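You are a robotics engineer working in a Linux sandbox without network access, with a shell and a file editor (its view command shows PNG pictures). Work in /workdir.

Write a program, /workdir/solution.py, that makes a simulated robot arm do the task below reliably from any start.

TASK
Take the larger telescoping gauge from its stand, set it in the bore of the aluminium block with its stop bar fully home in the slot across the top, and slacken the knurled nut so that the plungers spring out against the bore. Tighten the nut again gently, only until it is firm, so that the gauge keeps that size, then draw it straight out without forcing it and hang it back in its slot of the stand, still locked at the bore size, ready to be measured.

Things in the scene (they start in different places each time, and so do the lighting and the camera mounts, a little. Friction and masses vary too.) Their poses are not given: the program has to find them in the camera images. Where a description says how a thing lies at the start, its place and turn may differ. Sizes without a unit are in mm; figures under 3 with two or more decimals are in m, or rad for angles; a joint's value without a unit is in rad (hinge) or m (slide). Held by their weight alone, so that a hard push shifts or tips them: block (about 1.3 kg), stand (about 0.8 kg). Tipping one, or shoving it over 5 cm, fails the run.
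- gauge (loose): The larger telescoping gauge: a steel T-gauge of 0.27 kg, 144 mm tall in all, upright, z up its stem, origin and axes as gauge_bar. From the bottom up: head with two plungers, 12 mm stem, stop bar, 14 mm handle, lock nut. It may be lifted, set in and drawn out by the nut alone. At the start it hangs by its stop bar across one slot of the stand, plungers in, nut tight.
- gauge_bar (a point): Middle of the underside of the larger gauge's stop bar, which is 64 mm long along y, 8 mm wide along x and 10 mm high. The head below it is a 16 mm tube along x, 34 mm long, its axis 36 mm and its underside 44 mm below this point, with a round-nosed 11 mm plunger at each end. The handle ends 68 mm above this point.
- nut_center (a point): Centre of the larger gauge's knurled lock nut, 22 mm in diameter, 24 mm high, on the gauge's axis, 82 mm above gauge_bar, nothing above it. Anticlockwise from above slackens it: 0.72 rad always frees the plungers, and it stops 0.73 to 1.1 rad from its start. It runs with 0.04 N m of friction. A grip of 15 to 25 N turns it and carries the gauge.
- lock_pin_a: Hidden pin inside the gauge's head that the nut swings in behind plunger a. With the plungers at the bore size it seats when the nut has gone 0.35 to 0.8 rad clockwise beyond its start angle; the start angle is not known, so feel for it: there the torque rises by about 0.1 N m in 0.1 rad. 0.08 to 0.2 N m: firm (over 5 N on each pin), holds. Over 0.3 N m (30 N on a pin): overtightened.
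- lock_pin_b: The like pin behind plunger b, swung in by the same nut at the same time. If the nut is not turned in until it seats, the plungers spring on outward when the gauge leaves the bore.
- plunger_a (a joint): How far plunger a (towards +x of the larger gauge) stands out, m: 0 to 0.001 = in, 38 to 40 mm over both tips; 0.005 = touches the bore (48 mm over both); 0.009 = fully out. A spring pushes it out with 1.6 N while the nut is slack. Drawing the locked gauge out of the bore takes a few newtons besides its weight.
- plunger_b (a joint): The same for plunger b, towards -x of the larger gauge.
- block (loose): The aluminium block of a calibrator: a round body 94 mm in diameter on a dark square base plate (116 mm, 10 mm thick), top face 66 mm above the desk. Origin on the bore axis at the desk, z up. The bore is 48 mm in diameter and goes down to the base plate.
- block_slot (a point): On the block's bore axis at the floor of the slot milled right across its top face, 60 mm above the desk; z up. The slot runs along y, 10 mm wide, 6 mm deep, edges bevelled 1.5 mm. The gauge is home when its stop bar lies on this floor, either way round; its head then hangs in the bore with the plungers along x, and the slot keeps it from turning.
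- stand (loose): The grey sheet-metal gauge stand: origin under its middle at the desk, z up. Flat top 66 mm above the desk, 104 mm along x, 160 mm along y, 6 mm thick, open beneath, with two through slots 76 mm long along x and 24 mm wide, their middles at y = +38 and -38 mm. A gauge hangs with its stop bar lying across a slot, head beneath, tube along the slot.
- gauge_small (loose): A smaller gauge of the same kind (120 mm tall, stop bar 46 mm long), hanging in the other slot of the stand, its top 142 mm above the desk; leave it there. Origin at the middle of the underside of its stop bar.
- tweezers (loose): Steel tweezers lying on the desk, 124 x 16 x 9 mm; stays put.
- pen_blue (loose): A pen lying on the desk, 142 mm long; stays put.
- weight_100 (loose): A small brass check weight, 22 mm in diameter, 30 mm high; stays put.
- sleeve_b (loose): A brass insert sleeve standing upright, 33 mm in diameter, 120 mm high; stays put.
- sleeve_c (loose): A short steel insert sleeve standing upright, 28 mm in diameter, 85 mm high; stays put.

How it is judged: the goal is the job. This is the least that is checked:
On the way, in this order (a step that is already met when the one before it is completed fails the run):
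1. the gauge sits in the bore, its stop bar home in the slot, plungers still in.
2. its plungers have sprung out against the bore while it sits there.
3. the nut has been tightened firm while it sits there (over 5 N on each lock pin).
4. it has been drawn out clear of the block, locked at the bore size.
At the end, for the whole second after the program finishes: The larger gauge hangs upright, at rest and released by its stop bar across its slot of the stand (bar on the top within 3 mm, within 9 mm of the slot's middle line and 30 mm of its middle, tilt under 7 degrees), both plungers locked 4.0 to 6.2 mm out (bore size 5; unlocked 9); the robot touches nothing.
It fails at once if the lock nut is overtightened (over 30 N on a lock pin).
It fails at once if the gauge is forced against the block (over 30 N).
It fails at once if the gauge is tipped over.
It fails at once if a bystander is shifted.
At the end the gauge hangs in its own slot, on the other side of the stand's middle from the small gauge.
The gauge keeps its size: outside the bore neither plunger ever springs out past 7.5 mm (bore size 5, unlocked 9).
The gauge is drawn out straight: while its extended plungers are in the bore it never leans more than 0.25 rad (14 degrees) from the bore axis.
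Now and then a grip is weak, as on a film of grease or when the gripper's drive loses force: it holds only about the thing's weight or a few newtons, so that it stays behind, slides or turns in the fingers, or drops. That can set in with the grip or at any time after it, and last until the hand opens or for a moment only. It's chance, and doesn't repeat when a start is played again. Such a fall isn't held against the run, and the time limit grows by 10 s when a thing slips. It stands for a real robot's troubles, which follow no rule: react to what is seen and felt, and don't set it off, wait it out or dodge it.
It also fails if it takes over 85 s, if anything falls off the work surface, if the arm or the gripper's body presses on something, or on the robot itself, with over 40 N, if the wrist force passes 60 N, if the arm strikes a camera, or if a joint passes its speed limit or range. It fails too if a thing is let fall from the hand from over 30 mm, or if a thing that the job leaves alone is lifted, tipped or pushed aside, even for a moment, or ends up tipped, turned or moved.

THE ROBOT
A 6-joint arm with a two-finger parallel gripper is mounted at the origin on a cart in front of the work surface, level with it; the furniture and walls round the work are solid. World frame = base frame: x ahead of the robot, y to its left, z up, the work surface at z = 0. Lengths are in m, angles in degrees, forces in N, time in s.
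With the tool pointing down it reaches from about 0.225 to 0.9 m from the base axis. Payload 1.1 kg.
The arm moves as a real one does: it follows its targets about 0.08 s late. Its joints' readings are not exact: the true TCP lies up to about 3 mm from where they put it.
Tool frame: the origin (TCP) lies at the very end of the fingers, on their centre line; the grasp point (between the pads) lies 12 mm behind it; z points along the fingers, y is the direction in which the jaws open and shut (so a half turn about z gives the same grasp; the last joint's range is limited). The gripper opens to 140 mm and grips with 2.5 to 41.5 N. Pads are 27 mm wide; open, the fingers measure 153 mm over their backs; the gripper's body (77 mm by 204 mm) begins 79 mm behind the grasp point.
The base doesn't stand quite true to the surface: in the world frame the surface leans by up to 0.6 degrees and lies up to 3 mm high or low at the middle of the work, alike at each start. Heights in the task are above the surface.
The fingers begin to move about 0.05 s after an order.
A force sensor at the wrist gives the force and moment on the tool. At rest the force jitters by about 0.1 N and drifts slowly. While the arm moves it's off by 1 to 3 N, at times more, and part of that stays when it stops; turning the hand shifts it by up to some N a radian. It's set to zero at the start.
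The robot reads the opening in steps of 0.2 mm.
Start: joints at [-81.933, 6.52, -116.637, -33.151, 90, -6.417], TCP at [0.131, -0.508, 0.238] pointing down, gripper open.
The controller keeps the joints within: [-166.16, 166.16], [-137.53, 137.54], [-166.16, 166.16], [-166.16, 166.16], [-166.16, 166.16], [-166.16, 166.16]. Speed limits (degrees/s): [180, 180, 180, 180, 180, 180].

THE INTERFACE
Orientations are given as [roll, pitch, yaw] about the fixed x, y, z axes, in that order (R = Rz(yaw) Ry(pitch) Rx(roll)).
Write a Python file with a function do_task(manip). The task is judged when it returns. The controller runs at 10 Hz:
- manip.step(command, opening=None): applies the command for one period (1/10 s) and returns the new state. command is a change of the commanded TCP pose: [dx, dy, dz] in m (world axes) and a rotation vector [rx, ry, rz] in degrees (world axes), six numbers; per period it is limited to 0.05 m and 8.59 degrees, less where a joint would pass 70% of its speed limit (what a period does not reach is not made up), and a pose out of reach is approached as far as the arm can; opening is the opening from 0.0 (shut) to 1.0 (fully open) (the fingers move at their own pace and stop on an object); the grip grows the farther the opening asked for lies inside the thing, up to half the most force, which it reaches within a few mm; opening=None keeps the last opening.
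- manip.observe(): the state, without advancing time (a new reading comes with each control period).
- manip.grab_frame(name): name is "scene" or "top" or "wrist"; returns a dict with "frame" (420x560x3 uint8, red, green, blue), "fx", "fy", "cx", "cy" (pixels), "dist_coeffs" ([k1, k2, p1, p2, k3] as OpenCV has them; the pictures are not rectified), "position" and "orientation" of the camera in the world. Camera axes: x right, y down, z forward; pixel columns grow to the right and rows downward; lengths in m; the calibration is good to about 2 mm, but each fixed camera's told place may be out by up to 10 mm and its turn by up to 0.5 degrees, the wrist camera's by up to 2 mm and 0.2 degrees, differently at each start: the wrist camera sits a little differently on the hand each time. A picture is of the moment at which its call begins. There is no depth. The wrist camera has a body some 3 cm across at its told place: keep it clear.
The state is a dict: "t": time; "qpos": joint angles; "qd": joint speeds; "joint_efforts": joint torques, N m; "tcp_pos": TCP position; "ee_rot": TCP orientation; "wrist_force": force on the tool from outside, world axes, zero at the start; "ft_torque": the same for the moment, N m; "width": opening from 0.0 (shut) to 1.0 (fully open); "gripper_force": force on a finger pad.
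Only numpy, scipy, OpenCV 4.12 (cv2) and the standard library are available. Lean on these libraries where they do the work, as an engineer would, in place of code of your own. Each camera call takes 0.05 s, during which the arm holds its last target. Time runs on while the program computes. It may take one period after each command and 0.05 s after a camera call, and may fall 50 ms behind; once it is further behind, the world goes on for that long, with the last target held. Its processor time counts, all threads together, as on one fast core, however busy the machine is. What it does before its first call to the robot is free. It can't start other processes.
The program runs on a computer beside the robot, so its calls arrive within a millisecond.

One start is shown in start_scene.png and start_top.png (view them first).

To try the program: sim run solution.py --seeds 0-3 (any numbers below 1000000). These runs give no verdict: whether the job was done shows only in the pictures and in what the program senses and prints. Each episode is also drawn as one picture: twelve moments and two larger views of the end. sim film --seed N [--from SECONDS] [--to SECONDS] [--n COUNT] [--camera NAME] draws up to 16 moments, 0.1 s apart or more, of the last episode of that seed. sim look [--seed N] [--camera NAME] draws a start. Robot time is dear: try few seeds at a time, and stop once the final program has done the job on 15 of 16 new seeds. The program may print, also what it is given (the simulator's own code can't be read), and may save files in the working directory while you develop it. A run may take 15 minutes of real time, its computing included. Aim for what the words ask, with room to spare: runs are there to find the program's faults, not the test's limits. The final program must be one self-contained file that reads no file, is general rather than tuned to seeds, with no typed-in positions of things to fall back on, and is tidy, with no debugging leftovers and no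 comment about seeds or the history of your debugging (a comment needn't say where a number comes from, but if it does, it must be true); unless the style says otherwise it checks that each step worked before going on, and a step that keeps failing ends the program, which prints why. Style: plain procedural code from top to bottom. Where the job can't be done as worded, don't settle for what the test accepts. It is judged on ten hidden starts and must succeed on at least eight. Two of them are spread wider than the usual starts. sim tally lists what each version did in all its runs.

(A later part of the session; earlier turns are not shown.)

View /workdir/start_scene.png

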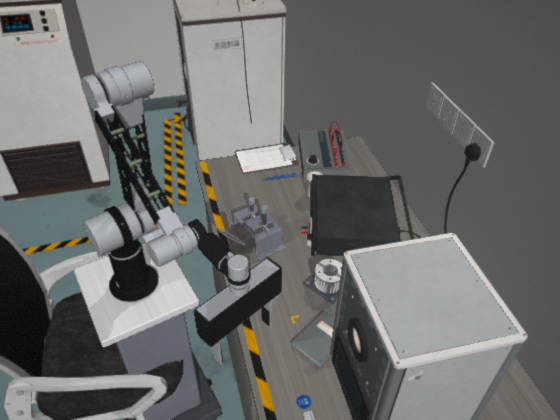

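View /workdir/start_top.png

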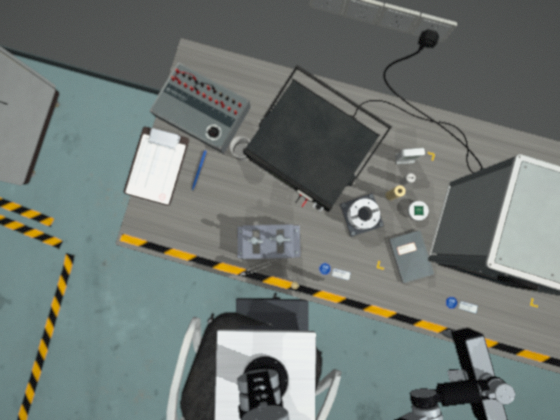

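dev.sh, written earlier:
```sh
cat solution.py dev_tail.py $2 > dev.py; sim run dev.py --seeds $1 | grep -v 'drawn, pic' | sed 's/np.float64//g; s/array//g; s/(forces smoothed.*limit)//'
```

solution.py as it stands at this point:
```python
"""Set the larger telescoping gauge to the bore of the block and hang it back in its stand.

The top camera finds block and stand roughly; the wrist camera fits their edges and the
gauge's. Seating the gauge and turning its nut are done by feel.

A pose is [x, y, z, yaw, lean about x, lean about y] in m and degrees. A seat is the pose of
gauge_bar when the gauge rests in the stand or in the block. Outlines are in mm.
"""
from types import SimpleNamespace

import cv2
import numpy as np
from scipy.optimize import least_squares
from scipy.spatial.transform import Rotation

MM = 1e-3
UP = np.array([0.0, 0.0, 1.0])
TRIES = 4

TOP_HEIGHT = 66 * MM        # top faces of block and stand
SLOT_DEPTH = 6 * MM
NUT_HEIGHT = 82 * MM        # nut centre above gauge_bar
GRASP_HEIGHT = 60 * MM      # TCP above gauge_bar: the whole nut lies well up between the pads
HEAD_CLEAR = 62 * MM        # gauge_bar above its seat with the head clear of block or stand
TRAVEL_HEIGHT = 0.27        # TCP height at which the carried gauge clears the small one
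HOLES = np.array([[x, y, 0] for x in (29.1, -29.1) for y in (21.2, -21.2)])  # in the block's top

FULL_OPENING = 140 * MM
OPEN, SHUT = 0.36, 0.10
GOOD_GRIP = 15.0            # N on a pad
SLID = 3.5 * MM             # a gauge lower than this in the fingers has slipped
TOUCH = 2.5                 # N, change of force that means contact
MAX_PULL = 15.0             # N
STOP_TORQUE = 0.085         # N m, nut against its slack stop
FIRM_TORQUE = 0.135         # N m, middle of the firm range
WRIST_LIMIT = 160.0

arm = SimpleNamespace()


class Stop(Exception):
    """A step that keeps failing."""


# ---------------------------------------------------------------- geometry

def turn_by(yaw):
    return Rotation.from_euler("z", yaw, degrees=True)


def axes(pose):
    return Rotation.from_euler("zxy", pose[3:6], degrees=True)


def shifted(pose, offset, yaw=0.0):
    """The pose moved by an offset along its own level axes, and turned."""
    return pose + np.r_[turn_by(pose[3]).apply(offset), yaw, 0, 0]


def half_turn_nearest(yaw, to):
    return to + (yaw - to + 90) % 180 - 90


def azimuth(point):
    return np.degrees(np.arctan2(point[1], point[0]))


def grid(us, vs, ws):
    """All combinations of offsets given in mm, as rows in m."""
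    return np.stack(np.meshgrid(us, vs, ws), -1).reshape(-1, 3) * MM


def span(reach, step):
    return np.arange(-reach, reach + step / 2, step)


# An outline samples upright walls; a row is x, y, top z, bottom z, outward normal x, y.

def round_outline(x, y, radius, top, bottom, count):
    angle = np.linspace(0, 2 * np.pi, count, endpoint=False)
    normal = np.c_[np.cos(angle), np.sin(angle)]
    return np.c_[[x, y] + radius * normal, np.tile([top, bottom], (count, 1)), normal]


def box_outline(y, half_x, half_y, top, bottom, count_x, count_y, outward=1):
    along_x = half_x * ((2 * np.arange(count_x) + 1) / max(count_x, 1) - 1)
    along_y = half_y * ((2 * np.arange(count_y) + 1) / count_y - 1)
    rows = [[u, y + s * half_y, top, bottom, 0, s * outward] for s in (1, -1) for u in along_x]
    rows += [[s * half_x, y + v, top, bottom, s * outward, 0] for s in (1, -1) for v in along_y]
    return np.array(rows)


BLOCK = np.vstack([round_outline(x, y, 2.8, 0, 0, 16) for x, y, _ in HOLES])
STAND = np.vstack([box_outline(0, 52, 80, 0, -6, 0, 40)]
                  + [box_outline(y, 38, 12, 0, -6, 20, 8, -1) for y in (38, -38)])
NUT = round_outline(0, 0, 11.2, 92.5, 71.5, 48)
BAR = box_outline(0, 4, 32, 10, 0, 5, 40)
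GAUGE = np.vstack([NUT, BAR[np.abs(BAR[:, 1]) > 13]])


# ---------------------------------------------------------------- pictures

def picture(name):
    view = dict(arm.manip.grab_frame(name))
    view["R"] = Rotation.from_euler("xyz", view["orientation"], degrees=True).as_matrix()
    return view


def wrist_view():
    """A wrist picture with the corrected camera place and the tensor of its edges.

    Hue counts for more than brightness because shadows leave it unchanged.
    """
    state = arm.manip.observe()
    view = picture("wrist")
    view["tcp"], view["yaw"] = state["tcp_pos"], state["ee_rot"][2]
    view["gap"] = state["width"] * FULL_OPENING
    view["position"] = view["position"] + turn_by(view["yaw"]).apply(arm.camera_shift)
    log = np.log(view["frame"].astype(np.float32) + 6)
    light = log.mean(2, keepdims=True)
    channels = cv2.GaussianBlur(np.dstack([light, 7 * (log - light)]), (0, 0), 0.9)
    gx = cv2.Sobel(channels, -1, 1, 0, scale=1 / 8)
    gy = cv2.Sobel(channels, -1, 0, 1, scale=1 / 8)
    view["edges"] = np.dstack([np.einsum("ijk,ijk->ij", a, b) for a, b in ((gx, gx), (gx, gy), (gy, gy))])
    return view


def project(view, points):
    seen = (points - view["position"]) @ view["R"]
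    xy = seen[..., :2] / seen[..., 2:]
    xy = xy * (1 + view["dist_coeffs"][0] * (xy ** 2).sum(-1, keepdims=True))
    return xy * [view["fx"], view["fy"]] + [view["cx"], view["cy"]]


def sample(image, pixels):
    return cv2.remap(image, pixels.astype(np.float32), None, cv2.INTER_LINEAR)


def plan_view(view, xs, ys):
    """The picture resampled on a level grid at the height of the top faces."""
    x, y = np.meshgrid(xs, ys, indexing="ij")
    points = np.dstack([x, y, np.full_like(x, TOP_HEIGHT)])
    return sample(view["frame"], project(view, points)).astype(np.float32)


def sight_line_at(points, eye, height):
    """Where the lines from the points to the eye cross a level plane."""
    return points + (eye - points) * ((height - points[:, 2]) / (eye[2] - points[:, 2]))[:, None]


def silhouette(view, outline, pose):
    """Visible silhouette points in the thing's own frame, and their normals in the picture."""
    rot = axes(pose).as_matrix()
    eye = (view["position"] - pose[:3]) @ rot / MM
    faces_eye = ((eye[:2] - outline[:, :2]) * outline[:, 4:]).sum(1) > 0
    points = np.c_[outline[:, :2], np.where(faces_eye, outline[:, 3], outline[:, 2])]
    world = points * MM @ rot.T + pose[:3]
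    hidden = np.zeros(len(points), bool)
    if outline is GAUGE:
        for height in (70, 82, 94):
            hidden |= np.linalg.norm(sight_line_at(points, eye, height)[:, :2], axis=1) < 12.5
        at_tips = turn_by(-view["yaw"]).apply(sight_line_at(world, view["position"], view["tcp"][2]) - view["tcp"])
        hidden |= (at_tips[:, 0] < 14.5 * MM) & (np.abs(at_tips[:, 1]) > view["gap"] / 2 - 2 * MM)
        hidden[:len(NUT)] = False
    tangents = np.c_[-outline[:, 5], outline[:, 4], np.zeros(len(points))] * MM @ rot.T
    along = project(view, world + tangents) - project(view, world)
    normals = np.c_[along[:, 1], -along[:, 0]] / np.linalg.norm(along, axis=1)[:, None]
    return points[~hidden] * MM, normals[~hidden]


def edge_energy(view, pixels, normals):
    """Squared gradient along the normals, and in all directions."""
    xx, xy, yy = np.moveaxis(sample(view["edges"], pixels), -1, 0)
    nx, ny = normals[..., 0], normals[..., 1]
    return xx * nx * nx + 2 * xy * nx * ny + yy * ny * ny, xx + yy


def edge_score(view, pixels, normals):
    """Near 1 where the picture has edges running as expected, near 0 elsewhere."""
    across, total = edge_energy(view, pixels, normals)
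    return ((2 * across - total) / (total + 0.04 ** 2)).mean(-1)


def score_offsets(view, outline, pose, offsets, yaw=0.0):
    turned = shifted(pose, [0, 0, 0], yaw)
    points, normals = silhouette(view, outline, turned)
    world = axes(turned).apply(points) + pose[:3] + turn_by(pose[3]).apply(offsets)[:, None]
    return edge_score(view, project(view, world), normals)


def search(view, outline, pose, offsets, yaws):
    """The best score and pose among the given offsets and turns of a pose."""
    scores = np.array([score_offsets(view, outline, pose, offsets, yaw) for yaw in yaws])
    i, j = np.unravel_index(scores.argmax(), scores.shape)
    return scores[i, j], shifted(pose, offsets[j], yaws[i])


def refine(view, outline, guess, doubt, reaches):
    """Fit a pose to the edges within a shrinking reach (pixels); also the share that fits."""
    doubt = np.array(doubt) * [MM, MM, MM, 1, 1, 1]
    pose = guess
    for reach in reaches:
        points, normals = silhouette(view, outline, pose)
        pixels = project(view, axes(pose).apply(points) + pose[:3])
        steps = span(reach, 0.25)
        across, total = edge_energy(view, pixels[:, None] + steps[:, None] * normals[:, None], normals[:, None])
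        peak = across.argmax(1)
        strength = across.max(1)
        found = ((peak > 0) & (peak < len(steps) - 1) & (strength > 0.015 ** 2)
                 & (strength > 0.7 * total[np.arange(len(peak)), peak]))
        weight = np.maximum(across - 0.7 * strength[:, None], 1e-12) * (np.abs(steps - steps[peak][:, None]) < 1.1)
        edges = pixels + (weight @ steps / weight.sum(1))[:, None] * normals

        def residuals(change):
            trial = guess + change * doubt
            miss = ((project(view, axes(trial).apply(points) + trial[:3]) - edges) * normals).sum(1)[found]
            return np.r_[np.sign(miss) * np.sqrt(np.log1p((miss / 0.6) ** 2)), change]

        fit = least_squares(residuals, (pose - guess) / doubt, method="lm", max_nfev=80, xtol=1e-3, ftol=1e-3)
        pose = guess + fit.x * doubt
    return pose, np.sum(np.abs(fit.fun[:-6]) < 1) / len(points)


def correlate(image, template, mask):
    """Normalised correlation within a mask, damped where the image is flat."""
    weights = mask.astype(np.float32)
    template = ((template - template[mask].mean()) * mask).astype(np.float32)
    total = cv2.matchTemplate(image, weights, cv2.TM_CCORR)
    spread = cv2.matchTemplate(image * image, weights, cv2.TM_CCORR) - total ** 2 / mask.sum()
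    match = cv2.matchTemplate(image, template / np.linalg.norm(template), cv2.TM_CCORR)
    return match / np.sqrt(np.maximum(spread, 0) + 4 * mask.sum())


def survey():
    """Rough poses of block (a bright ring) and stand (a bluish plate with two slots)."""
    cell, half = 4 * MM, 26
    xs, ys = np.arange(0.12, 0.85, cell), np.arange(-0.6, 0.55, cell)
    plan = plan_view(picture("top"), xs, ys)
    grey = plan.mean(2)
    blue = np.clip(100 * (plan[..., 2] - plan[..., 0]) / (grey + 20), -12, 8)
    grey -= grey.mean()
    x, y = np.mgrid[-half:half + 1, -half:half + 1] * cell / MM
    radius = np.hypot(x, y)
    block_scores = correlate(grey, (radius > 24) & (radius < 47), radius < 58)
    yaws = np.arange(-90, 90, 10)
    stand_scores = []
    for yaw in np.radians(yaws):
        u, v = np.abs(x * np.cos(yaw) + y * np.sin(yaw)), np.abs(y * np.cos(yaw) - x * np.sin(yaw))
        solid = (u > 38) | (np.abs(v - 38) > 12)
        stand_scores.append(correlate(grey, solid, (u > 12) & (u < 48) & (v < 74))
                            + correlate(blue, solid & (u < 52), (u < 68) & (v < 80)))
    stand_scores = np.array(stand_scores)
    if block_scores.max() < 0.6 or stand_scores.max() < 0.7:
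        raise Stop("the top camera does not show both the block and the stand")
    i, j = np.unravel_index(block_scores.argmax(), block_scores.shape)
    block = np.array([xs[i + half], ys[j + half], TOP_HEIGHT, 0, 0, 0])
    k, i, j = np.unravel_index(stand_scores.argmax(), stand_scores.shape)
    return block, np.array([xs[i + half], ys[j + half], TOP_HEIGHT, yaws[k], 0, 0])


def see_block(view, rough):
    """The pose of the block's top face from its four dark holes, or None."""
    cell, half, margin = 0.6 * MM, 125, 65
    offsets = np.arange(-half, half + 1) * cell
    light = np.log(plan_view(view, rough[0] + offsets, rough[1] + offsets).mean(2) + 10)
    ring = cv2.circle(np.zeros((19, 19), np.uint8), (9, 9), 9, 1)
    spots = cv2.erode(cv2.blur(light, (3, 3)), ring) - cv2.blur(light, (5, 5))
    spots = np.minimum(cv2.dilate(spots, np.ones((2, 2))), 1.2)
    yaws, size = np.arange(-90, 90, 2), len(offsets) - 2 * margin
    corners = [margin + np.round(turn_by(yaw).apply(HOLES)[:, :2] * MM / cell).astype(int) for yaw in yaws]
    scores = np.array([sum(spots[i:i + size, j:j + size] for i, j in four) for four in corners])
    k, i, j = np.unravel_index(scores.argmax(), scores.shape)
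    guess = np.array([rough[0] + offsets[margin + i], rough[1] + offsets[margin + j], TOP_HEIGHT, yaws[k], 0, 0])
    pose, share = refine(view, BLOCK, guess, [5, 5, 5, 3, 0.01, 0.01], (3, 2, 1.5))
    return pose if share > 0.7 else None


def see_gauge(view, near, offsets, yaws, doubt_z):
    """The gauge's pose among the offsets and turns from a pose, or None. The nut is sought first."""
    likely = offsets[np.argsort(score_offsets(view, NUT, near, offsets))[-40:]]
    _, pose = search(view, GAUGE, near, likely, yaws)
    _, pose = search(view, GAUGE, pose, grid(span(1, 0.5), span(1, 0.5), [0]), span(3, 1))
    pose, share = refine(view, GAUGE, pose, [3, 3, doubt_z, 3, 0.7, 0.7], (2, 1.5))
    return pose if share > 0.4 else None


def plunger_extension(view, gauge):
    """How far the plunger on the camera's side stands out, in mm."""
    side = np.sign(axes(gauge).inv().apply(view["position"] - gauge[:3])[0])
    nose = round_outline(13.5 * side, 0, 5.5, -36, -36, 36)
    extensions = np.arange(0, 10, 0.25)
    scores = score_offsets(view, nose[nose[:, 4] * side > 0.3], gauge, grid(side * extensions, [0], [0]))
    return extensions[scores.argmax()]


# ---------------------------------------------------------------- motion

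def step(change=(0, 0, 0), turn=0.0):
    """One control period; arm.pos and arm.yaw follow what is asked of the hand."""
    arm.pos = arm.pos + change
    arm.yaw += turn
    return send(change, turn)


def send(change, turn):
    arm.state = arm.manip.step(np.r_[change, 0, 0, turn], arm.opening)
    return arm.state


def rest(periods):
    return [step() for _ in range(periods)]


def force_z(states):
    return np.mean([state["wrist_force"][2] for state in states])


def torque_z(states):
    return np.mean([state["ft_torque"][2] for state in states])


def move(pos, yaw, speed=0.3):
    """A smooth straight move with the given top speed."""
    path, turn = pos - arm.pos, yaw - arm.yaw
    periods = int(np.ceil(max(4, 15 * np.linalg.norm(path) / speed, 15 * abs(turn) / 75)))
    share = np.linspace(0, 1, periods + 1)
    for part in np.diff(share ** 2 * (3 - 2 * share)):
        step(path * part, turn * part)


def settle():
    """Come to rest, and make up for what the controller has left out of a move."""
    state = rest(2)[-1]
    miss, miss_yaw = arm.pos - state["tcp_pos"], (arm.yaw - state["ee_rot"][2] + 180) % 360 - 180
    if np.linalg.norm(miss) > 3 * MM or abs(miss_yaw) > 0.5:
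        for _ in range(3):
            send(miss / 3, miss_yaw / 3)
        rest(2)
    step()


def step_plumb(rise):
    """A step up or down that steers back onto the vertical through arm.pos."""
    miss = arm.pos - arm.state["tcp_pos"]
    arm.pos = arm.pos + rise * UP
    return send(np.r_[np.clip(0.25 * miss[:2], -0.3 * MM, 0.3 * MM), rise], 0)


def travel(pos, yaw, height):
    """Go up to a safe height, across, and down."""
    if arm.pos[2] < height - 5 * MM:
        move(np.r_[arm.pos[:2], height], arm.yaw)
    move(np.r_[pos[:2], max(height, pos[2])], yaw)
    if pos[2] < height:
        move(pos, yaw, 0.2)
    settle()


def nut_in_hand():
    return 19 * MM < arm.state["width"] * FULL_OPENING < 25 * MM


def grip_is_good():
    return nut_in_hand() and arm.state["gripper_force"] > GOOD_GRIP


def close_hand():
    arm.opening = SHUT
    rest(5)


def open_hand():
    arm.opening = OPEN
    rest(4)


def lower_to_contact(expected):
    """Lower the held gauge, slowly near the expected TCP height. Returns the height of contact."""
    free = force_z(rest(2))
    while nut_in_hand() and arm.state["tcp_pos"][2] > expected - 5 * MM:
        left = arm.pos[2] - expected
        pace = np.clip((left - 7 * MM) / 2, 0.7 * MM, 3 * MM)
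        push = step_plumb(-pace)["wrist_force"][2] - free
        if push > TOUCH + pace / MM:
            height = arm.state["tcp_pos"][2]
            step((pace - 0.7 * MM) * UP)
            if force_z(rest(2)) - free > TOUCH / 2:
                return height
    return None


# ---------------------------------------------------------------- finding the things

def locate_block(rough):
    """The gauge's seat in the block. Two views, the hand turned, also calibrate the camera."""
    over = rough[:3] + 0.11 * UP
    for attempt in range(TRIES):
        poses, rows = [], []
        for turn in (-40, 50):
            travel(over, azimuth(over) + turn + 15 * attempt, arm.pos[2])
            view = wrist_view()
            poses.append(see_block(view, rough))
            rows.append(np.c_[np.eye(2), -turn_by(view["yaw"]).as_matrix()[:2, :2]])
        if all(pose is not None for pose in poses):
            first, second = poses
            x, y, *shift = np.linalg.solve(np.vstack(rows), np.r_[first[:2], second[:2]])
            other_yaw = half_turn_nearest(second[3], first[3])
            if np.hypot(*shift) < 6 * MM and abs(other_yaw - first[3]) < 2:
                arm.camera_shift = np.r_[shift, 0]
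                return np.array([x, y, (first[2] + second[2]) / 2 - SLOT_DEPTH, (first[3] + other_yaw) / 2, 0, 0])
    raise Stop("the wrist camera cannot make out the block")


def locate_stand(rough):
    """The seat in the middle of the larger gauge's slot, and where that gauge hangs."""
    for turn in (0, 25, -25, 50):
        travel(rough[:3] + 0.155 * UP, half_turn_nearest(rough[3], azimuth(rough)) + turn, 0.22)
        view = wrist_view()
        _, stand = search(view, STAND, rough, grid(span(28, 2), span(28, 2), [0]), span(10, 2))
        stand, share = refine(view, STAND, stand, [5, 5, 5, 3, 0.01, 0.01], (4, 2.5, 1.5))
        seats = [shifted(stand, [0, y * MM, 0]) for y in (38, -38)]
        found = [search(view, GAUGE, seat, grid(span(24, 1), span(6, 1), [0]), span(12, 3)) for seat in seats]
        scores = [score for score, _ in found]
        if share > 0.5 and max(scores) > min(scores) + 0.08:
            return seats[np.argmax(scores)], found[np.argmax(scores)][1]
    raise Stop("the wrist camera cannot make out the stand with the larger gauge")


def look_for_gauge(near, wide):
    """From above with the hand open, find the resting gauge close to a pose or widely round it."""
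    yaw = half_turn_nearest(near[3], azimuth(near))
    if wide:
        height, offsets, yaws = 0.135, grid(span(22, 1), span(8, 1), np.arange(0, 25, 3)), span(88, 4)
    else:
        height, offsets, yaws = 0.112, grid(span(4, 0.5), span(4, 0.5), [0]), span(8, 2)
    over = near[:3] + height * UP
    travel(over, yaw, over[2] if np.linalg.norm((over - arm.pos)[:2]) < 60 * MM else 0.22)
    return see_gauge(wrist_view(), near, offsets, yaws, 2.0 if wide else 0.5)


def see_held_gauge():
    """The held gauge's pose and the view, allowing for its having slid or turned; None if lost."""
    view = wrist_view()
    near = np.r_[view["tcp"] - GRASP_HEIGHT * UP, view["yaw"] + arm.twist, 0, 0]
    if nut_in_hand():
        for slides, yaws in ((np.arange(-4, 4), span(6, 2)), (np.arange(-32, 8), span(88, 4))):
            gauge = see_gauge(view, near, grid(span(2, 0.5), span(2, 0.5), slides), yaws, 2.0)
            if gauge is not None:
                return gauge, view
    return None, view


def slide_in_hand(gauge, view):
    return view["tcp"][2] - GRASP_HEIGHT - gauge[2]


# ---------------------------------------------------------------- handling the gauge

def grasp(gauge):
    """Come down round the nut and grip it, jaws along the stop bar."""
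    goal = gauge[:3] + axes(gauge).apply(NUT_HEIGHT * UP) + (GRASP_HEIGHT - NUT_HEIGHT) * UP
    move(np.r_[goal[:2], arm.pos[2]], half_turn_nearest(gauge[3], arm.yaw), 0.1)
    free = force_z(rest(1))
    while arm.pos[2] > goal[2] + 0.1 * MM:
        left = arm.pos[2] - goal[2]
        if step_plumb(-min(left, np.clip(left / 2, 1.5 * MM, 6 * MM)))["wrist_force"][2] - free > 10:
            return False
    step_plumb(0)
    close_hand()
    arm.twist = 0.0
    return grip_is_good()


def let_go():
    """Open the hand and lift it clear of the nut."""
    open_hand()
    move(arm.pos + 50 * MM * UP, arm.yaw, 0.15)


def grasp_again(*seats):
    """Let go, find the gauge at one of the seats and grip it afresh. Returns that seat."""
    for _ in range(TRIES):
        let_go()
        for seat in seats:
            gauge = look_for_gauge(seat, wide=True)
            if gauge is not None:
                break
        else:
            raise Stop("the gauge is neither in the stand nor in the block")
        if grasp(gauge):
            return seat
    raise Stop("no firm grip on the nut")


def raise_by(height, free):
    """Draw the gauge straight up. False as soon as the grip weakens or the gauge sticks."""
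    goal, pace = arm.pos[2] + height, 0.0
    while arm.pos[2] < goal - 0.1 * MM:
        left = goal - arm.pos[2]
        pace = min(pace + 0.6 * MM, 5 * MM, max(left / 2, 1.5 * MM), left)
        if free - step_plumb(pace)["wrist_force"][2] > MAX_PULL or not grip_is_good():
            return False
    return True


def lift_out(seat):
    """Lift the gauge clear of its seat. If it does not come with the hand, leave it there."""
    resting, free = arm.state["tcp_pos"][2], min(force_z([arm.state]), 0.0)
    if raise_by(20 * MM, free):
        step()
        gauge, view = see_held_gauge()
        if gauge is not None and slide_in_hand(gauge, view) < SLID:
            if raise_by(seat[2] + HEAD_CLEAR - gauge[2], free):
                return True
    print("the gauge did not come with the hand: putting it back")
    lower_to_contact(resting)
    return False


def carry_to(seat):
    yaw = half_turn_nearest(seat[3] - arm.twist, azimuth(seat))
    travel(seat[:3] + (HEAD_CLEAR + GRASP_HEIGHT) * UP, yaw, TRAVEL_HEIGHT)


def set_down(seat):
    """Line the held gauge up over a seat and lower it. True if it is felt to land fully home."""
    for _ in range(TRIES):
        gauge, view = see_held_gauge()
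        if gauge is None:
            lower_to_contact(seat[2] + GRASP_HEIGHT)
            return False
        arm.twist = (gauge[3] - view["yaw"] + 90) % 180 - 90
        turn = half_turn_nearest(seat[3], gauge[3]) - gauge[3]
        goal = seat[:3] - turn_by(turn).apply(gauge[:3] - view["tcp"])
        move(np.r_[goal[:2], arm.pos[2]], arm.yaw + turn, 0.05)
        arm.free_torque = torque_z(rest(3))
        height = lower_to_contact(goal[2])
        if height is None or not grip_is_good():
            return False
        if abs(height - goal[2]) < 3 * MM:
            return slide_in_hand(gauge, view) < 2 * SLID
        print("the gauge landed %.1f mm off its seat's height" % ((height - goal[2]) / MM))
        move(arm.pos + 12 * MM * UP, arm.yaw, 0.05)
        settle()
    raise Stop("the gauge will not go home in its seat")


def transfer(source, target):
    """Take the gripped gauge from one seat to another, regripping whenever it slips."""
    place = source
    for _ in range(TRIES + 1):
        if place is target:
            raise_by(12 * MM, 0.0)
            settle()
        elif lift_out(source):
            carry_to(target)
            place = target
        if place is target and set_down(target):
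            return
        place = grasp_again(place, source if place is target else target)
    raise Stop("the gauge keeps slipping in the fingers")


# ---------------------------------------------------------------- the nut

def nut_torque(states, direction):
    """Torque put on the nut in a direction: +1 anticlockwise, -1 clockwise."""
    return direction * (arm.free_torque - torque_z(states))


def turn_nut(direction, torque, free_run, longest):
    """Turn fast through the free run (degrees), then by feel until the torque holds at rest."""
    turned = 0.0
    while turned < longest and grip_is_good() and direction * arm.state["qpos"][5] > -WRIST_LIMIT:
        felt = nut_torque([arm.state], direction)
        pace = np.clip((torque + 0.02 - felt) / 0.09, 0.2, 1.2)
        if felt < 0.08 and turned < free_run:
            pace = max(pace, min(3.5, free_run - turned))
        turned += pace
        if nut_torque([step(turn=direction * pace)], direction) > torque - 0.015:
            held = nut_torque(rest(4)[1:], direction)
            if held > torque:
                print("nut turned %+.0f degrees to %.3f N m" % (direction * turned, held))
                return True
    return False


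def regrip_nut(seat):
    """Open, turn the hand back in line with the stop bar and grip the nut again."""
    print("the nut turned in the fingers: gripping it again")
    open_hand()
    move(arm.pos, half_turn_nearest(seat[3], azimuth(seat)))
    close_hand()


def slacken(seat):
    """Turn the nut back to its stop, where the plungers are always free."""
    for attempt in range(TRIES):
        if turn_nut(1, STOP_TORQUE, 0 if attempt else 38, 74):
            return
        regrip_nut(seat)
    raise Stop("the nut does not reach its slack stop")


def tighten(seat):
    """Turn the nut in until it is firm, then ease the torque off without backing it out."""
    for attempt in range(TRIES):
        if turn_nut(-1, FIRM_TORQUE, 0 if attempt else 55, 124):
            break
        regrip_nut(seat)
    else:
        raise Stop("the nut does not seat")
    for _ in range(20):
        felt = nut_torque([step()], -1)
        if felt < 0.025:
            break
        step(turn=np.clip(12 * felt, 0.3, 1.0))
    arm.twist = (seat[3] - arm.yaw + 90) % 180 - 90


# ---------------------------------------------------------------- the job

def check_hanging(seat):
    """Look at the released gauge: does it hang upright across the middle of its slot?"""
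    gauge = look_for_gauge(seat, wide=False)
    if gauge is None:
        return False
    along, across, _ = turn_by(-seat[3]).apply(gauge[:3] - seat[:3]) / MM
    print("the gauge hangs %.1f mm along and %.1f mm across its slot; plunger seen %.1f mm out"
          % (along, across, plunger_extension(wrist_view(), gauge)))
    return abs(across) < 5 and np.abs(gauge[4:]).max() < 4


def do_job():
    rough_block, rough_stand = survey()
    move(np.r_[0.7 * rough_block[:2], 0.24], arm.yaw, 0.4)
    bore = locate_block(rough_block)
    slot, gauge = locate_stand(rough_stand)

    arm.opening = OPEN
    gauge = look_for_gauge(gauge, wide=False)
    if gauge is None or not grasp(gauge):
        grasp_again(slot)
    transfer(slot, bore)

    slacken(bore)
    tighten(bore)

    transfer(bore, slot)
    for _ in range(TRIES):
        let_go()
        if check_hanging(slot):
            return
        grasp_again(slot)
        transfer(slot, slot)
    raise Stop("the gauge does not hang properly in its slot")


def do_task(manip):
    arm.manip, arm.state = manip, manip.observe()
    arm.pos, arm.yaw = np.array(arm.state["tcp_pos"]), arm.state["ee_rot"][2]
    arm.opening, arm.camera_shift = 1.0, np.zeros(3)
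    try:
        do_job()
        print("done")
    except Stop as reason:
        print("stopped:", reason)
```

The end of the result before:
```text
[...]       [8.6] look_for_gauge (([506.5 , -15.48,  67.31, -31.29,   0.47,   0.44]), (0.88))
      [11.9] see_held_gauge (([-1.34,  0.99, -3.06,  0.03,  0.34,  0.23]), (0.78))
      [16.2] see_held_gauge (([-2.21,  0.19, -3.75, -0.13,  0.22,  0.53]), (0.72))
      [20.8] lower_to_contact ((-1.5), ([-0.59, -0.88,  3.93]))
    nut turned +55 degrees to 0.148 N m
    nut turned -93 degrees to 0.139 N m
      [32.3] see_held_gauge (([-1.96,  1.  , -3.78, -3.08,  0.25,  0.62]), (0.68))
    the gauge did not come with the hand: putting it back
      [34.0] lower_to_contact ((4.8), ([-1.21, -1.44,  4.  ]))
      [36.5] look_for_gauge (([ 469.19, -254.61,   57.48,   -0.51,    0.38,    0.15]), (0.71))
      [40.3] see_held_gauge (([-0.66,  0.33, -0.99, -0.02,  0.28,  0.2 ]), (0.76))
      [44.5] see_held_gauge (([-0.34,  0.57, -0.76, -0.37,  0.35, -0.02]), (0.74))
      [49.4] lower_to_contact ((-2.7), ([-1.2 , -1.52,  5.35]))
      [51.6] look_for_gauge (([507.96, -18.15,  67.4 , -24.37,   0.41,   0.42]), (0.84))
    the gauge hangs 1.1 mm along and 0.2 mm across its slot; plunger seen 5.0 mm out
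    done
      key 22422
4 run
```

```bash
cd /workdir; cat > util.py <<'E'
import solution as S, pickle, numpy as np, cv2, glob
from solution import *
np.set_printoptions(precision=2,suppress=True,linewidth=170)
K=np.array([1e3,1e3,1e3,1,1,1])
def mk(rec):
    n,f,st,cs=rec
    class M:
        observe=lambda s:st
        grab_frame=lambda s,n:f
    arm.manip=M(); arm.camera_shift=cs; return wrist_view()
def load(k): return pickle.load(open(f'd/r_{k}.pkl','rb'))
def draw(view,model,pose,box=110,z=3):
    P,n=silhouette(view,model,pose); uv=project(view,axes(pose).apply(P)+pose[:3]); c=uv.mean(0).astype(int)
    im=cv2.getRectSubPix(view['frame'],(2*box+1,2*box+1),tuple(map(float,c))); im=cv2.resize(im,None,fx=z,fy=z,interpolation=cv2.INTER_CUBIC)
    for p in (uv-c+box+.5)*z: cv2.circle(im,tuple(p.astype(int)),1,(255,0,0),-1)
    return im
E
cat > t4.py <<'E'
from util import *
o=[]
for k in (33525,48301,46703,22422):
    d=load(k); v=mk(d['fr'][3]); r=np.r_[v['tcp'][:2],.066,v['yaw'],0,0]
    _,s=search(v,STAND,r,grid(span(28,2),span(28,2),[0]),span(10,2)); s0,sh=refine(v,STAND,s,[5,5,5,3,.01,.01],(4,2.5,1.5))
    s1,sh1=refine(v,STAND,s0,[5,5,5,3,1,1],(2.5,1.5))
    print(s0*K,sh,s1*K)
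    for nm,M in (('slots',STAND[80:]),('y-walls',STAND[80:][STAND[80:,5]!=0]),('outer',STAND[:80])):
        print('  ',nm,refine(v,M,s0,[5,5,5,3,.01,.01],(2.5,1.5))[0]*K)
    o.append(draw(v,STAND,s0,125,7)[200:1550])
cv2.imwrite('m.png',o[1][...,::-1])
E
python3 t4.py
```

View /workdir/m.png

```text
[445.81 262.6   69.97 -24.02  -0.     0.  ] 0.765625 [445.82 262.61  69.83 -23.98  -0.12   0.27]
   slots [446.02 262.53  70.63 -23.98  -0.     0.  ]
   y-walls [445.81 262.62  70.44 -23.99  -0.     0.  ]
   outer [445.72 262.64  69.66 -24.05  -0.     0.  ]
[534.52 194.33  70.26 -20.3    0.     0.  ] 0.828125 [534.51 194.25  69.75 -20.43   0.81   0.42]
   slots [534.58 194.3   70.15 -20.34   0.     0.  ]
   y-walls [534.52 194.32  69.45 -20.44   0.     0.  ]
   outer [534.5  194.33  70.3  -20.29   0.     0.  ]
[451.26 140.81  68.89 -19.73  -0.     0.  ] 0.7916666666666666 [451.27 140.81  68.75 -19.71  -0.05   0.26]
   slots [451.37 140.78  69.36 -19.72  -0.     0.  ]
   y-walls [451.25 140.81  68.96 -19.78  -0.     0.  ]
   outer [451.22 140.83  68.58 -19.71  -0.     0.  ]
[522.56  16.79  67.81 -24.35   0.     0.  ] 0.7604166666666666 [522.56  16.79  67.61 -24.37   0.2    0.18]
   slots [522.74  16.68  68.48 -24.38   0.    -0.  ]
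   y-walls [522.55  16.78  68.87 -24.62  -0.     0.  ]
   outer [522.5   16.82  67.64 -24.35   0.     0.  ]
```

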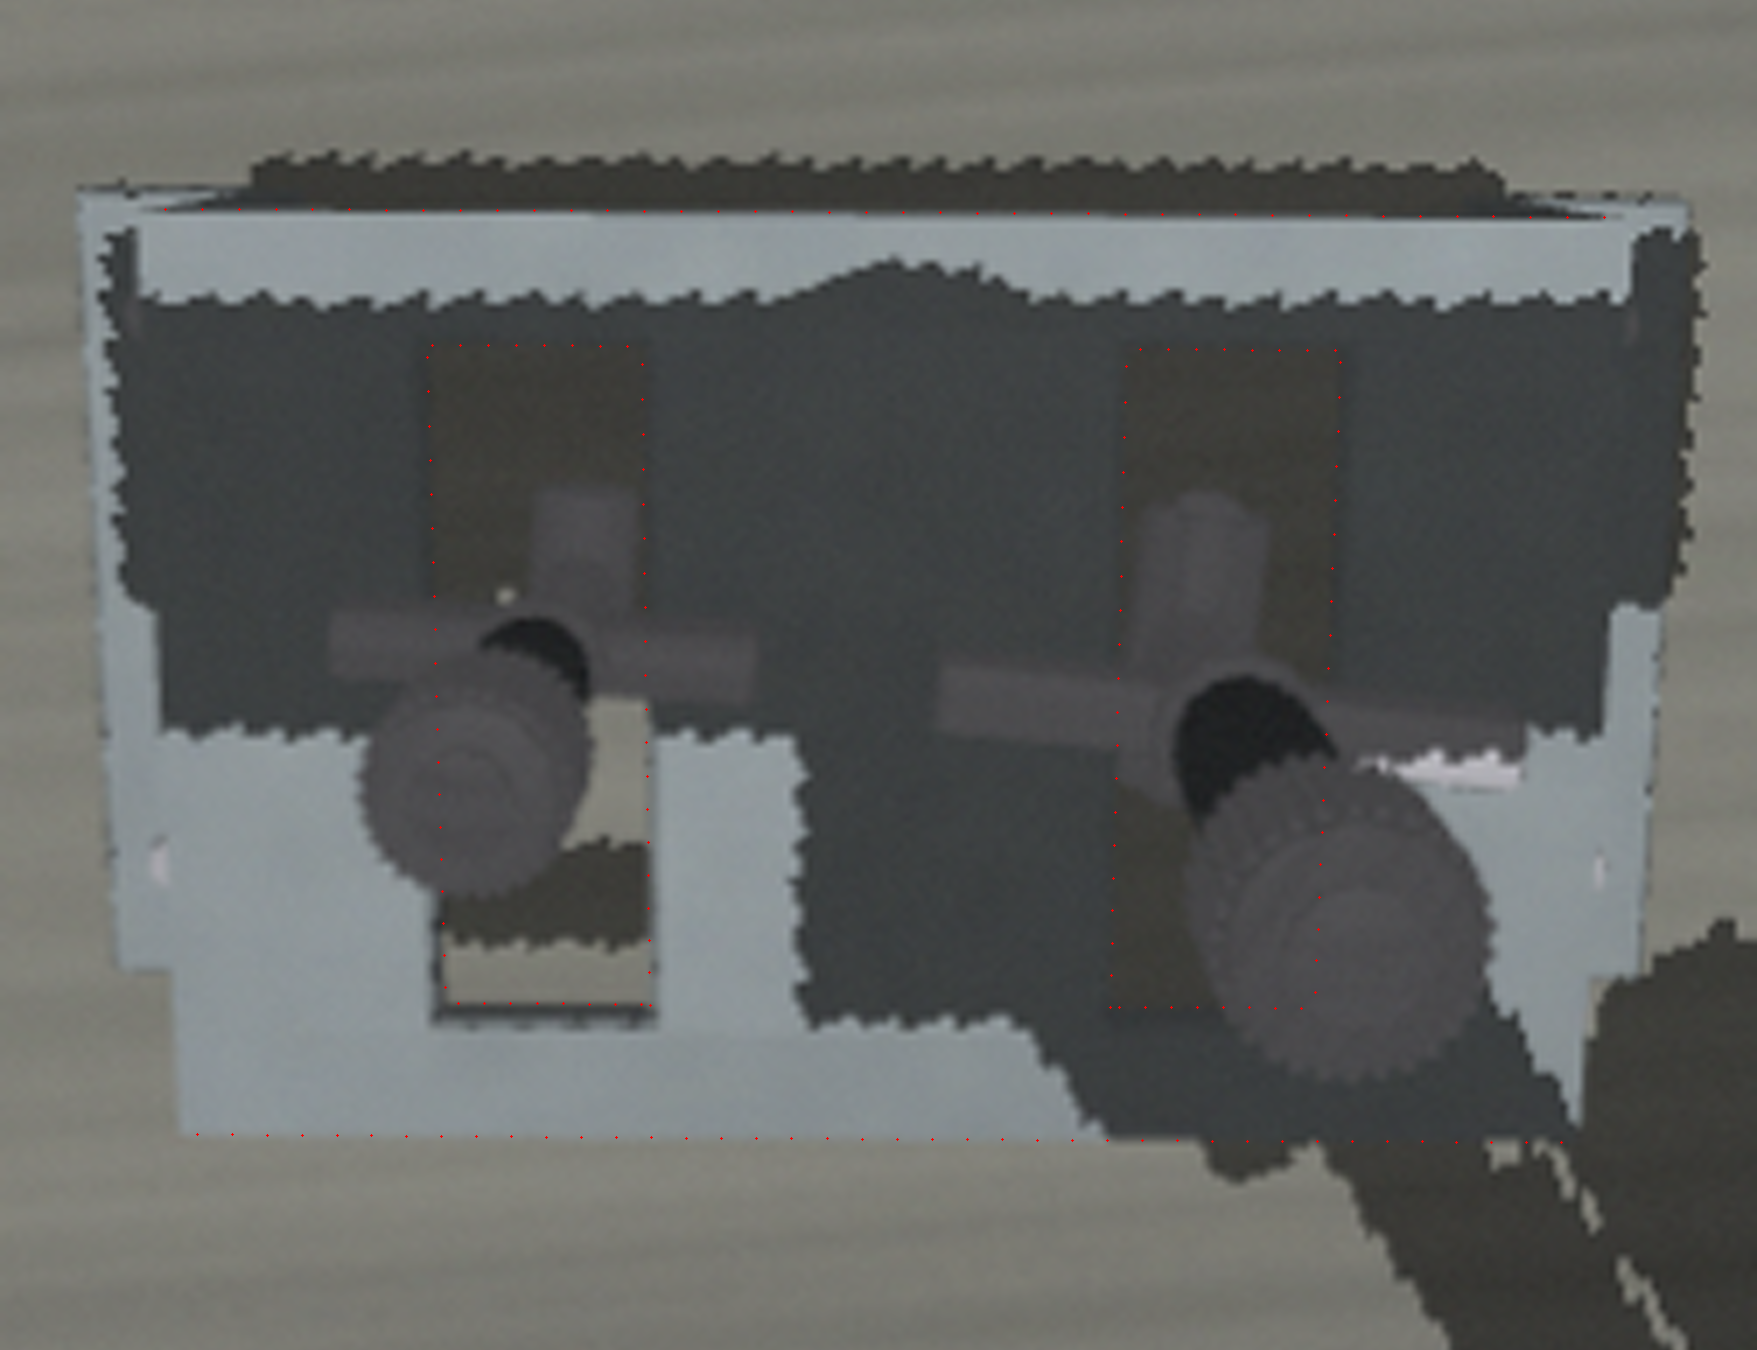

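```bash
cd /workdir; python3 - <<'E'
s=open('solution.py').read()
def rep(a,b):
    global s
    assert s.count(a)==1,a
    s=s.replace(a,b)
rep('''    near = np.r_[view["tcp"] - GRASP_HEIGHT * UP, view["yaw"] + arm.twist, 0, 0]''','''    near = np.r_[view["tcp"] - arm.reach * UP, view["yaw"] + arm.twist, 0, 0]''')
rep('''    return view["tcp"][2] - GRASP_HEIGHT - gauge[2]''','''    return view["tcp"][2] - gauge[2] - arm.reach''')
rep('''    """Come down round the nut and grip it, jaws along the stop bar."""''','''    """Come down round the nut and grip it, jaws along the stop bar.

    Notes how it is held: gauge_bar lies arm.reach below the TCP, turned by arm.twist.
    """''')
rep('''    arm.twist = 0.0
    return grip_is_good()
''','''    arm.reach, arm.twist = GRASP_HEIGHT, 0.0
    gauge, view = see_held_gauge()
    if gauge is None or not grip_is_good():
        return False
    arm.reach = view["tcp"][2] - gauge[2]
    return abs(arm.reach - GRASP_HEIGHT) < 8 * MM
''')
rep('''        grasp_again(slot)
    transfer(slot, bore)''','''        grasp_again(slot)
    slot[2] = arm.state["tcp_pos"][2] - arm.reach
    transfer(slot, bore)''')
rep("if abs(height - goal[2]) < 3 * MM:","if height - goal[2] < 2.5 * MM:")
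rep('print("the gauge landed %.1f mm off its seat\'s height"','print("the gauge landed %.1f mm above its seat"')
rep("expected - 5 * MM:","expected - 6 * MM:")
rep("(HEAD_CLEAR + GRASP_HEIGHT) * UP","(HEAD_CLEAR + arm.reach) * UP")
rep("lower_to_contact(seat[2] + GRASP_HEIGHT)","lower_to_contact(seat[2] + arm.reach)")
rep("move(np.r_[pos[:2], max(height, pos[2])], yaw)","move(np.r_[pos[:2], max(height, pos[2])], yaw, 0.42)")
rep('''        move(np.r_[goal[:2], arm.pos[2]], arm.yaw + turn, 0.05)
        arm.free_torque = torque_z(rest(3))
''','''        move(np.r_[goal[:2], arm.pos[2] - 8 * MM], arm.yaw + turn, 0.05)
''')
rep('''    free = force_z(rest(2))
    while nut_in_hand()''','''    hanging = rest(2)
    free = force_z(hanging)
    while nut_in_hand()''')
rep('''        push = step_plumb(-pace)["wrist_force"][2] - free
''','''        push = step_plumb(-pace)["wrist_force"][2] - free
        if push < TOUCH / 2:
            hanging.append(arm.state)
            arm.free_torque = torque_z(hanging[-12:])
''')
rep('''    """Lower the held gauge, slowly near the expected TCP height. Returns the height of contact."""''','''    """Lower the held gauge, slowly near the expected TCP height. Returns the height of contact.

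    The last readings before contact give the zero of the torque on the nut.
    """''')
rep("move(arm.pos + 12 * MM * UP, arm.yaw, 0.05)","move(arm.pos + 20 * MM * UP, arm.yaw, 0.05)")
rep("raise_by(12 * MM, 0.0)","raise_by(20 * MM, 0.0)")
rep("arm.opening, arm.camera_shift = 1.0, np.zeros(3)","arm.opening, arm.camera_shift, arm.free_torque = 1.0, np.zeros(3), 0.0")
open('solution.py','w').write(s)
E
sh dev.sh 6-13
```

```text
seed 6: ran (41.84 s, 0.14 s of it while the program computed)
  peaks : {'wrist_N': 9.61, 'joint_speed': 0.45}
  printed:
      [5.2] locate_block (([ 463.88, -257.66,   60.58,   15.94,    0.  ,    0.  ]), ([1.29, 0.51, 0.  ]))
      [7.4] locate_stand (([475.98,  82.82,  70.96, -10.16,   0.  ,   0.  ]), (0.84))
      [8.2] look_for_gauge (([472.72,  82.49,  70.67, -14.2 ,   0.39,   0.57]), (0.81))
      [10.4] see_held_gauge (([-1.41,  0.51, -2.38,  0.12,  0.5 ,  0.48]), (0.75))
      [11.6] see_held_gauge (([-1.45,  0.5 , -3.2 ,  0.17,  0.47,  0.23]), (0.75))
      [15.7] see_held_gauge (([-1.51, -0.34, -2.32,  0.02,  0.11,  0.79]), (0.75))
      [19.6] lower_to_contact ((0.3), ([-1.32,  0.49,  4.08]))
    nut turned +47 degrees to 0.170 N m
    nut turned -93 degrees to 0.155 N m
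      [30.0] see_held_gauge (([-1.89,  1.28, -4.74, -2.43,  0.58,  0.11]), (0.53))
      [34.2] see_held_gauge (([-1.02,  1.49, -4.01, -2.12,  0.42, -0.1 ]), (0.74))
      [38.3] lower_to_contact ((-1.7), ([-1.19, -0.  ,  3.72]))
      [40.5] look_for_gauge (([477.16,  82.44,  68.93, -11.02,   0.53,   0.36]), (0.86))
    the gauge hangs 1.2 mm along and -0.2 mm across its slot; plunger seen 5.2 mm out
    done
      key 28439
seed 7: ran (43.12 s, 0.32 s of it while the program computed)
  peaks : {'wrist_N': 9.28, 'joint_speed': 0.42}
  printed:
      [5.1] locate_block (([ 440.26, -291.96,   59.76,   -2.69,    0.  ,    0.  ]), ([ 1.35, -0.38,  0.  ]))
      [7.7] locate_stand (([490.13, 162.63,  69.5 ,   2.56,   0.  ,   0.  ]), (0.83))
      [8.5] look_for_gauge (([497.76, 162.78,  69.36,  -4.21,   0.32,   0.56]), (0.9))
      [10.7] see_held_gauge (([-1.24,  0.43, -2.17, -0.01,  0.33,  0.55]), (0.72))
      [11.9] see_held_gauge (([-1.24,  0.34, -2.3 , -0.07,  0.25,  0.52]), (0.77))
      [16.4] see_held_gauge (([-1.61,  0.31, -2.58, -0.41,  0.25,  0.73]), (0.82))
      [20.5] lower_to_contact ((-1.2), ([-0.81,  0.93,  4.19]))
    nut turned +48 degrees to 0.143 N m
    nut turned -92 degrees to 0.143 N m
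      [30.9] see_held_gauge (([-1.51,  1.41, -2.91, -2.37,  0.69,  0.7 ]), (0.68))
      [35.5] see_held_gauge (([-1.1 ,  0.87, -4.09, -2.56,  0.2 ,  0.16]), (0.68))
      [39.7] lower_to_contact ((-1.9), ([-1.44, -0.34,  5.78]))
      [41.8] look_for_gauge (([491.11, 162.79,  68.14,   2.77,   0.23,   0.48]), (0.82))
    the gauge hangs 1.0 mm along and 0.1 mm across its slot; plunger seen 5.5 mm out
    done
      key 44011
seed 8: ran (41.53 s, 0.33 s of it while the program computed)
  peaks : {'wrist_N': 10.8, 'joint_speed': 0.67}
  printed:
      [5.4] locate_block (([ 397.13, -174.39,   60.05,   26.15,    0.  ,    0.  ]), ([ 1.64, -0.38,  0.  ]))
      [7.3] locate_stand (([432.73,  67.87,  69.56, -13.09,   0.  ,   0.  ]), (0.79))
      [8.1] look_for_gauge (([425.88,  68.6 ,  69.51, -19.82,   0.33,   0.1 ]), (0.51))
      [10.3] see_held_gauge (([-0.56,  1.03, -2.27,  6.06,  0.58,  0.  ]), (0.45))
      [11.5] see_held_gauge (([-0.98,  0.81, -3.85,  6.33,  0.26, -0.02]), (0.53))
      [15.4] see_held_gauge (([-1.83, -0.39, -3.45, -0.24, -0.04,  0.64]), (0.74))
      [19.4] lower_to_contact ((-0.8), ([0.25, 0.92, 4.92]))
    nut turned +53 degrees to 0.155 N m
    nut turned -92 degrees to 0.146 N m
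      [30.2] see_held_gauge (([-1.55,  0.49, -3.09, -3.47,  0.12,  0.59]), (0.75))
      [34.0] see_held_gauge (([-0.47,  1.19, -4.07, -4.4 ,  0.14, -0.18]), (0.65))
      [38.2] lower_to_contact ((-1.9), ([-1.45, -0.54,  6.  ]))
      [40.2] look_for_gauge (([433.74,  67.14,  67.94, -11.53,   0.  ,   0.29]), (0.56))
    the gauge hangs 1.1 mm along and -0.5 mm across its slot; plunger seen 5.0 mm out
    done
      key 21200
seed 9: ran (43.45 s, 0.45 s of it while the program computed)
  peaks : {'wrist_N': 8.16, 'joint_speed': 0.42}
  printed:
      [5.4] locate_block (([ 558.89, -319.79,   58.99,   25.73,    0.  ,    0.  ]), ([0.74, 0.92, 0.  ]))
      [8.6] locate_stand (([499.17, 176.71,  70.39,   5.78,   0.  ,  -0.  ]), (0.75))
      [9.3] look_for_gauge (([487.41, 177.18,  70.13,  -1.95,   0.43,   0.18]), (0.78))
      [11.6] see_held_gauge (([-1.45,  0.21, -3.4 , -0.11,  0.16,  0.15]), (0.74))
      [12.7] see_held_gauge (([-1.23,  0.22, -3.17,  0.04,  0.11,  0.1 ]), (0.73))
      [17.4] see_held_gauge (([-1.34, -0.31, -3.18, -0.13,  0.12,  0.32]), (0.74))
      [21.4] lower_to_contact ((-0.7), ([-1.24,  0.64,  4.18]))
    nut turned +50 degrees to 0.137 N m
    nut turned -92 degrees to 0.142 N m
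      [31.5] see_held_gauge (([-2.17,  0.46, -4.34, -2.35,  0.15,  0.41]), (0.64))
      [36.2] see_held_gauge (([-0.87,  0.8 , -2.23, -2.  ,  0.44,  0.19]), (0.64))
      [40.0] lower_to_contact ((1.1), ([-1.03, -0.18,  3.29]))
      [42.1] look_for_gauge (([500.  , 176.59,  67.44,   4.52,   0.34,  -0.  ]), (0.82))
    the gauge hangs 0.8 mm along and -0.2 mm across its slot; plunger seen 4.5 mm out
    done
      key 22556
seed 10: ran (41.98 s, 0.18 s of it while the program computed)
  peaks : {'wrist_N': 8.3, 'joint_speed': 0.42}
  printed:
      [5.0] locate_block (([ 434.55, -283.79,   57.82,   -6.62,    0.  ,    0.  ]), ([ 2.16, -1.44,  0.  ]))
      [7.1] locate_stand (([450.24,  65.87,  67.56,   3.2 ,   0.  ,   0.  ]), (0.8))
      [7.8] look_for_gauge (([448.67,  67.21,  67.21,  -2.78,   0.39,   0.48]), (0.66))
      [10.2] see_held_gauge (([-1.4 ,  0.39, -2.36, -0.68,  0.49,  0.31]), (0.77))
      [11.3] see_held_gauge (([-1.36,  0.3 , -1.93, -0.87,  0.4 ,  0.44]), (0.78))
      [15.6] see_held_gauge (([-1.6 ,  0.39, -2.17, -0.71,  0.45,  0.57]), (0.81))
      [19.6] lower_to_contact ((-0.4), ([-0.32,  0.73,  4.36]))
    nut turned +49 degrees to 0.149 N m
    nut turned -93 degrees to 0.148 N m
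      [30.3] see_held_gauge (([-1.78,  1.75, -3.65, -3.34,  0.7 ,  0.43]), (0.62))
      [34.6] see_held_gauge (([-1.17,  1.05, -2.28, -2.3 ,  0.6 ,  0.25]), (0.58))
      [38.6] lower_to_contact ((0.0), ([-1.41, -0.32,  5.74]))
      [40.6] look_for_gauge (([451.81,  65.53,  65.68,   1.88,   0.51,   0.34]), (0.68))
    the gauge hangs 1.6 mm along and -0.4 mm across its slot; plunger seen 5.2 mm out
    done
      key 35344
seed 11: ran (44.82 s, 0.12 s of it while the program computed)
  peaks : {'wrist_N': 10.23, 'joint_speed': 0.46}
  printed:
      [5.0] locate_block (([ 478.49, -292.21,   57.92,  -12.94,    0.  ,    0.  ]), ([2.68, 1.07, 0.  ]))
      [7.5] locate_stand (([486.66, 172.57,  68.96, -21.43,  -0.  ,   0.  ]), (0.89))
      [8.3] look_for_gauge (([497.13, 168.9 ,  68.72, -27.2 ,   0.28,   0.51]), (0.83))
      [10.5] see_held_gauge (([-1.22,  1.  , -2.26,  0.26,  0.42,  0.56]), (0.71))
      [11.7] see_held_gauge (([-1.15,  0.94, -2.44,  0.12,  0.25,  0.45]), (0.78))
      [16.2] see_held_gauge (([-1.6 ,  0.62, -2.2 ,  0.05,  0.21,  0.76]), (0.68))
      [20.2] lower_to_contact ((0.3), ([-0.08,  1.48,  5.8 ]))
    nut turned +54 degrees to 0.156 N m
    nut turned -93 degrees to 0.148 N m
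      [32.7] see_held_gauge (([-0.98,  1.77, -3.63, -2.38,  0.45,  0.27]), (0.58))
      [37.3] see_held_gauge (([-0.66,  1.35, -3.86, -3.16,  0.04,  0.13]), (0.69))
      [41.4] lower_to_contact ((-1.6), ([-1.08, -0.75,  4.21]))
      [43.5] look_for_gauge (([487.37, 172.49,  67.42, -21.35,   0.22,   0.46]), (0.88))
    the gauge hangs 0.7 mm along and 0.2 mm across its slot; plunger seen 5.2 mm out
    done
      key 21122
seed 12: ran (44.72 s, 0.82 s of it while the program computed)
  peaks : {'wrist_N': 10.54, 'joint_speed': 0.52}
  printed:
      [5.7] locate_block (([ 426.04, -209.4 ,   60.61,   -5.15,    0.  ,    0.  ]), ([ 0.56, -0.3 ,  0.  ]))
      [8.3] locate_stand (([550.08, 222.96,  70.85, -21.94,   0.  ,   0.  ]), (0.8))
      [9.0] look_for_gauge (([559.63, 220.45,  70.53, -27.48,   0.44,   0.33]), (0.89))
      [11.3] see_held_gauge (([-1.19,  0.59, -1.97, -0.04,  0.47,  0.45]), (0.7))
      [12.5] see_held_gauge (([-1.28,  0.66, -2.47,  0.03,  0.42,  0.39]), (0.79))
      [17.0] see_held_gauge (([-1.47,  0.21, -2.25, -0.06,  0.33,  0.63]), (0.83))
      [21.0] lower_to_contact ((-0.2), ([-0.76,  1.44,  5.72]))
    nut turned +45 degrees to 0.163 N m
    nut turned -92 degrees to 0.140 N m
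      [32.4] see_held_gauge (([-0.99,  1.67, -3.39, -2.56,  0.69,  0.05]), (0.66))
      [37.0] see_held_gauge (([-0.53,  1.65, -3.52, -1.72,  0.5 , -0.22]), (0.7))
      [41.1] lower_to_contact ((-1.5), ([-1.35, -0.58,  3.44]))
      [43.4] look_for_gauge (([550.91, 222.4 ,  69.48, -22.43,   0.43,   0.28]), (0.83))
    the gauge hangs 1.0 mm along and -0.2 mm across its slot; plunger seen 4.8 mm out
    done
      key 24910
seed 13: ran (44.16 s, 0.26 s of it while the program computed)
  peaks : {'wrist_N': 10.07, 'joint_speed': 0.55}
  printed:
      [5.2] locate_block (([ 445.3 , -280.29,   59.96,   -0.94,    0.  ,    0.  ]), ([0.85, 1.24, 0.  ]))
      [7.5] locate_stand (([502.84, 119.08,  69.81, -25.8 ,   0.  ,   0.  ]), (0.84))
      [8.2] look_for_gauge (([512.73, 116.49,  69.58, -30.16,   0.27,   0.33]), (0.87))
      [10.5] see_held_gauge (([-0.97,  0.69, -1.77, -0.04,  0.35,  0.34]), (0.68))
      [11.6] see_held_gauge (([-1.  ,  0.69, -1.94,  0.13,  0.34,  0.36]), (0.76))
      [16.0] see_held_gauge (([-1.57, -0.19, -2.75, -0.02, -0.12,  0.47]), (0.78))
      [20.1] lower_to_contact ((-0.9), ([-0.29,  0.49,  5.62]))
    nut turned +63 degrees to 0.140 N m
    nut turned -92 degrees to 0.142 N m
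      [32.4] see_held_gauge (([-1.35,  0.22, -1.74, -2.17,  0.1 ,  0.56]), (0.58))
      [36.9] see_held_gauge (([-0.86,  0.92, -2.62, -2.5 ,  0.21,  0.27]), (0.77))
      [41.0] lower_to_contact ((-0.9), ([-0.77, -0.35,  5.77]))
      [42.8] look_for_gauge (([504.24, 118.56,  68.54, -26.45,   0.2 ,   0.28]), (0.86))
    the gauge hangs 1.5 mm along and 0.1 mm across its slot; plunger seen 5.5 mm out
    done
      key 46100
8 run
```

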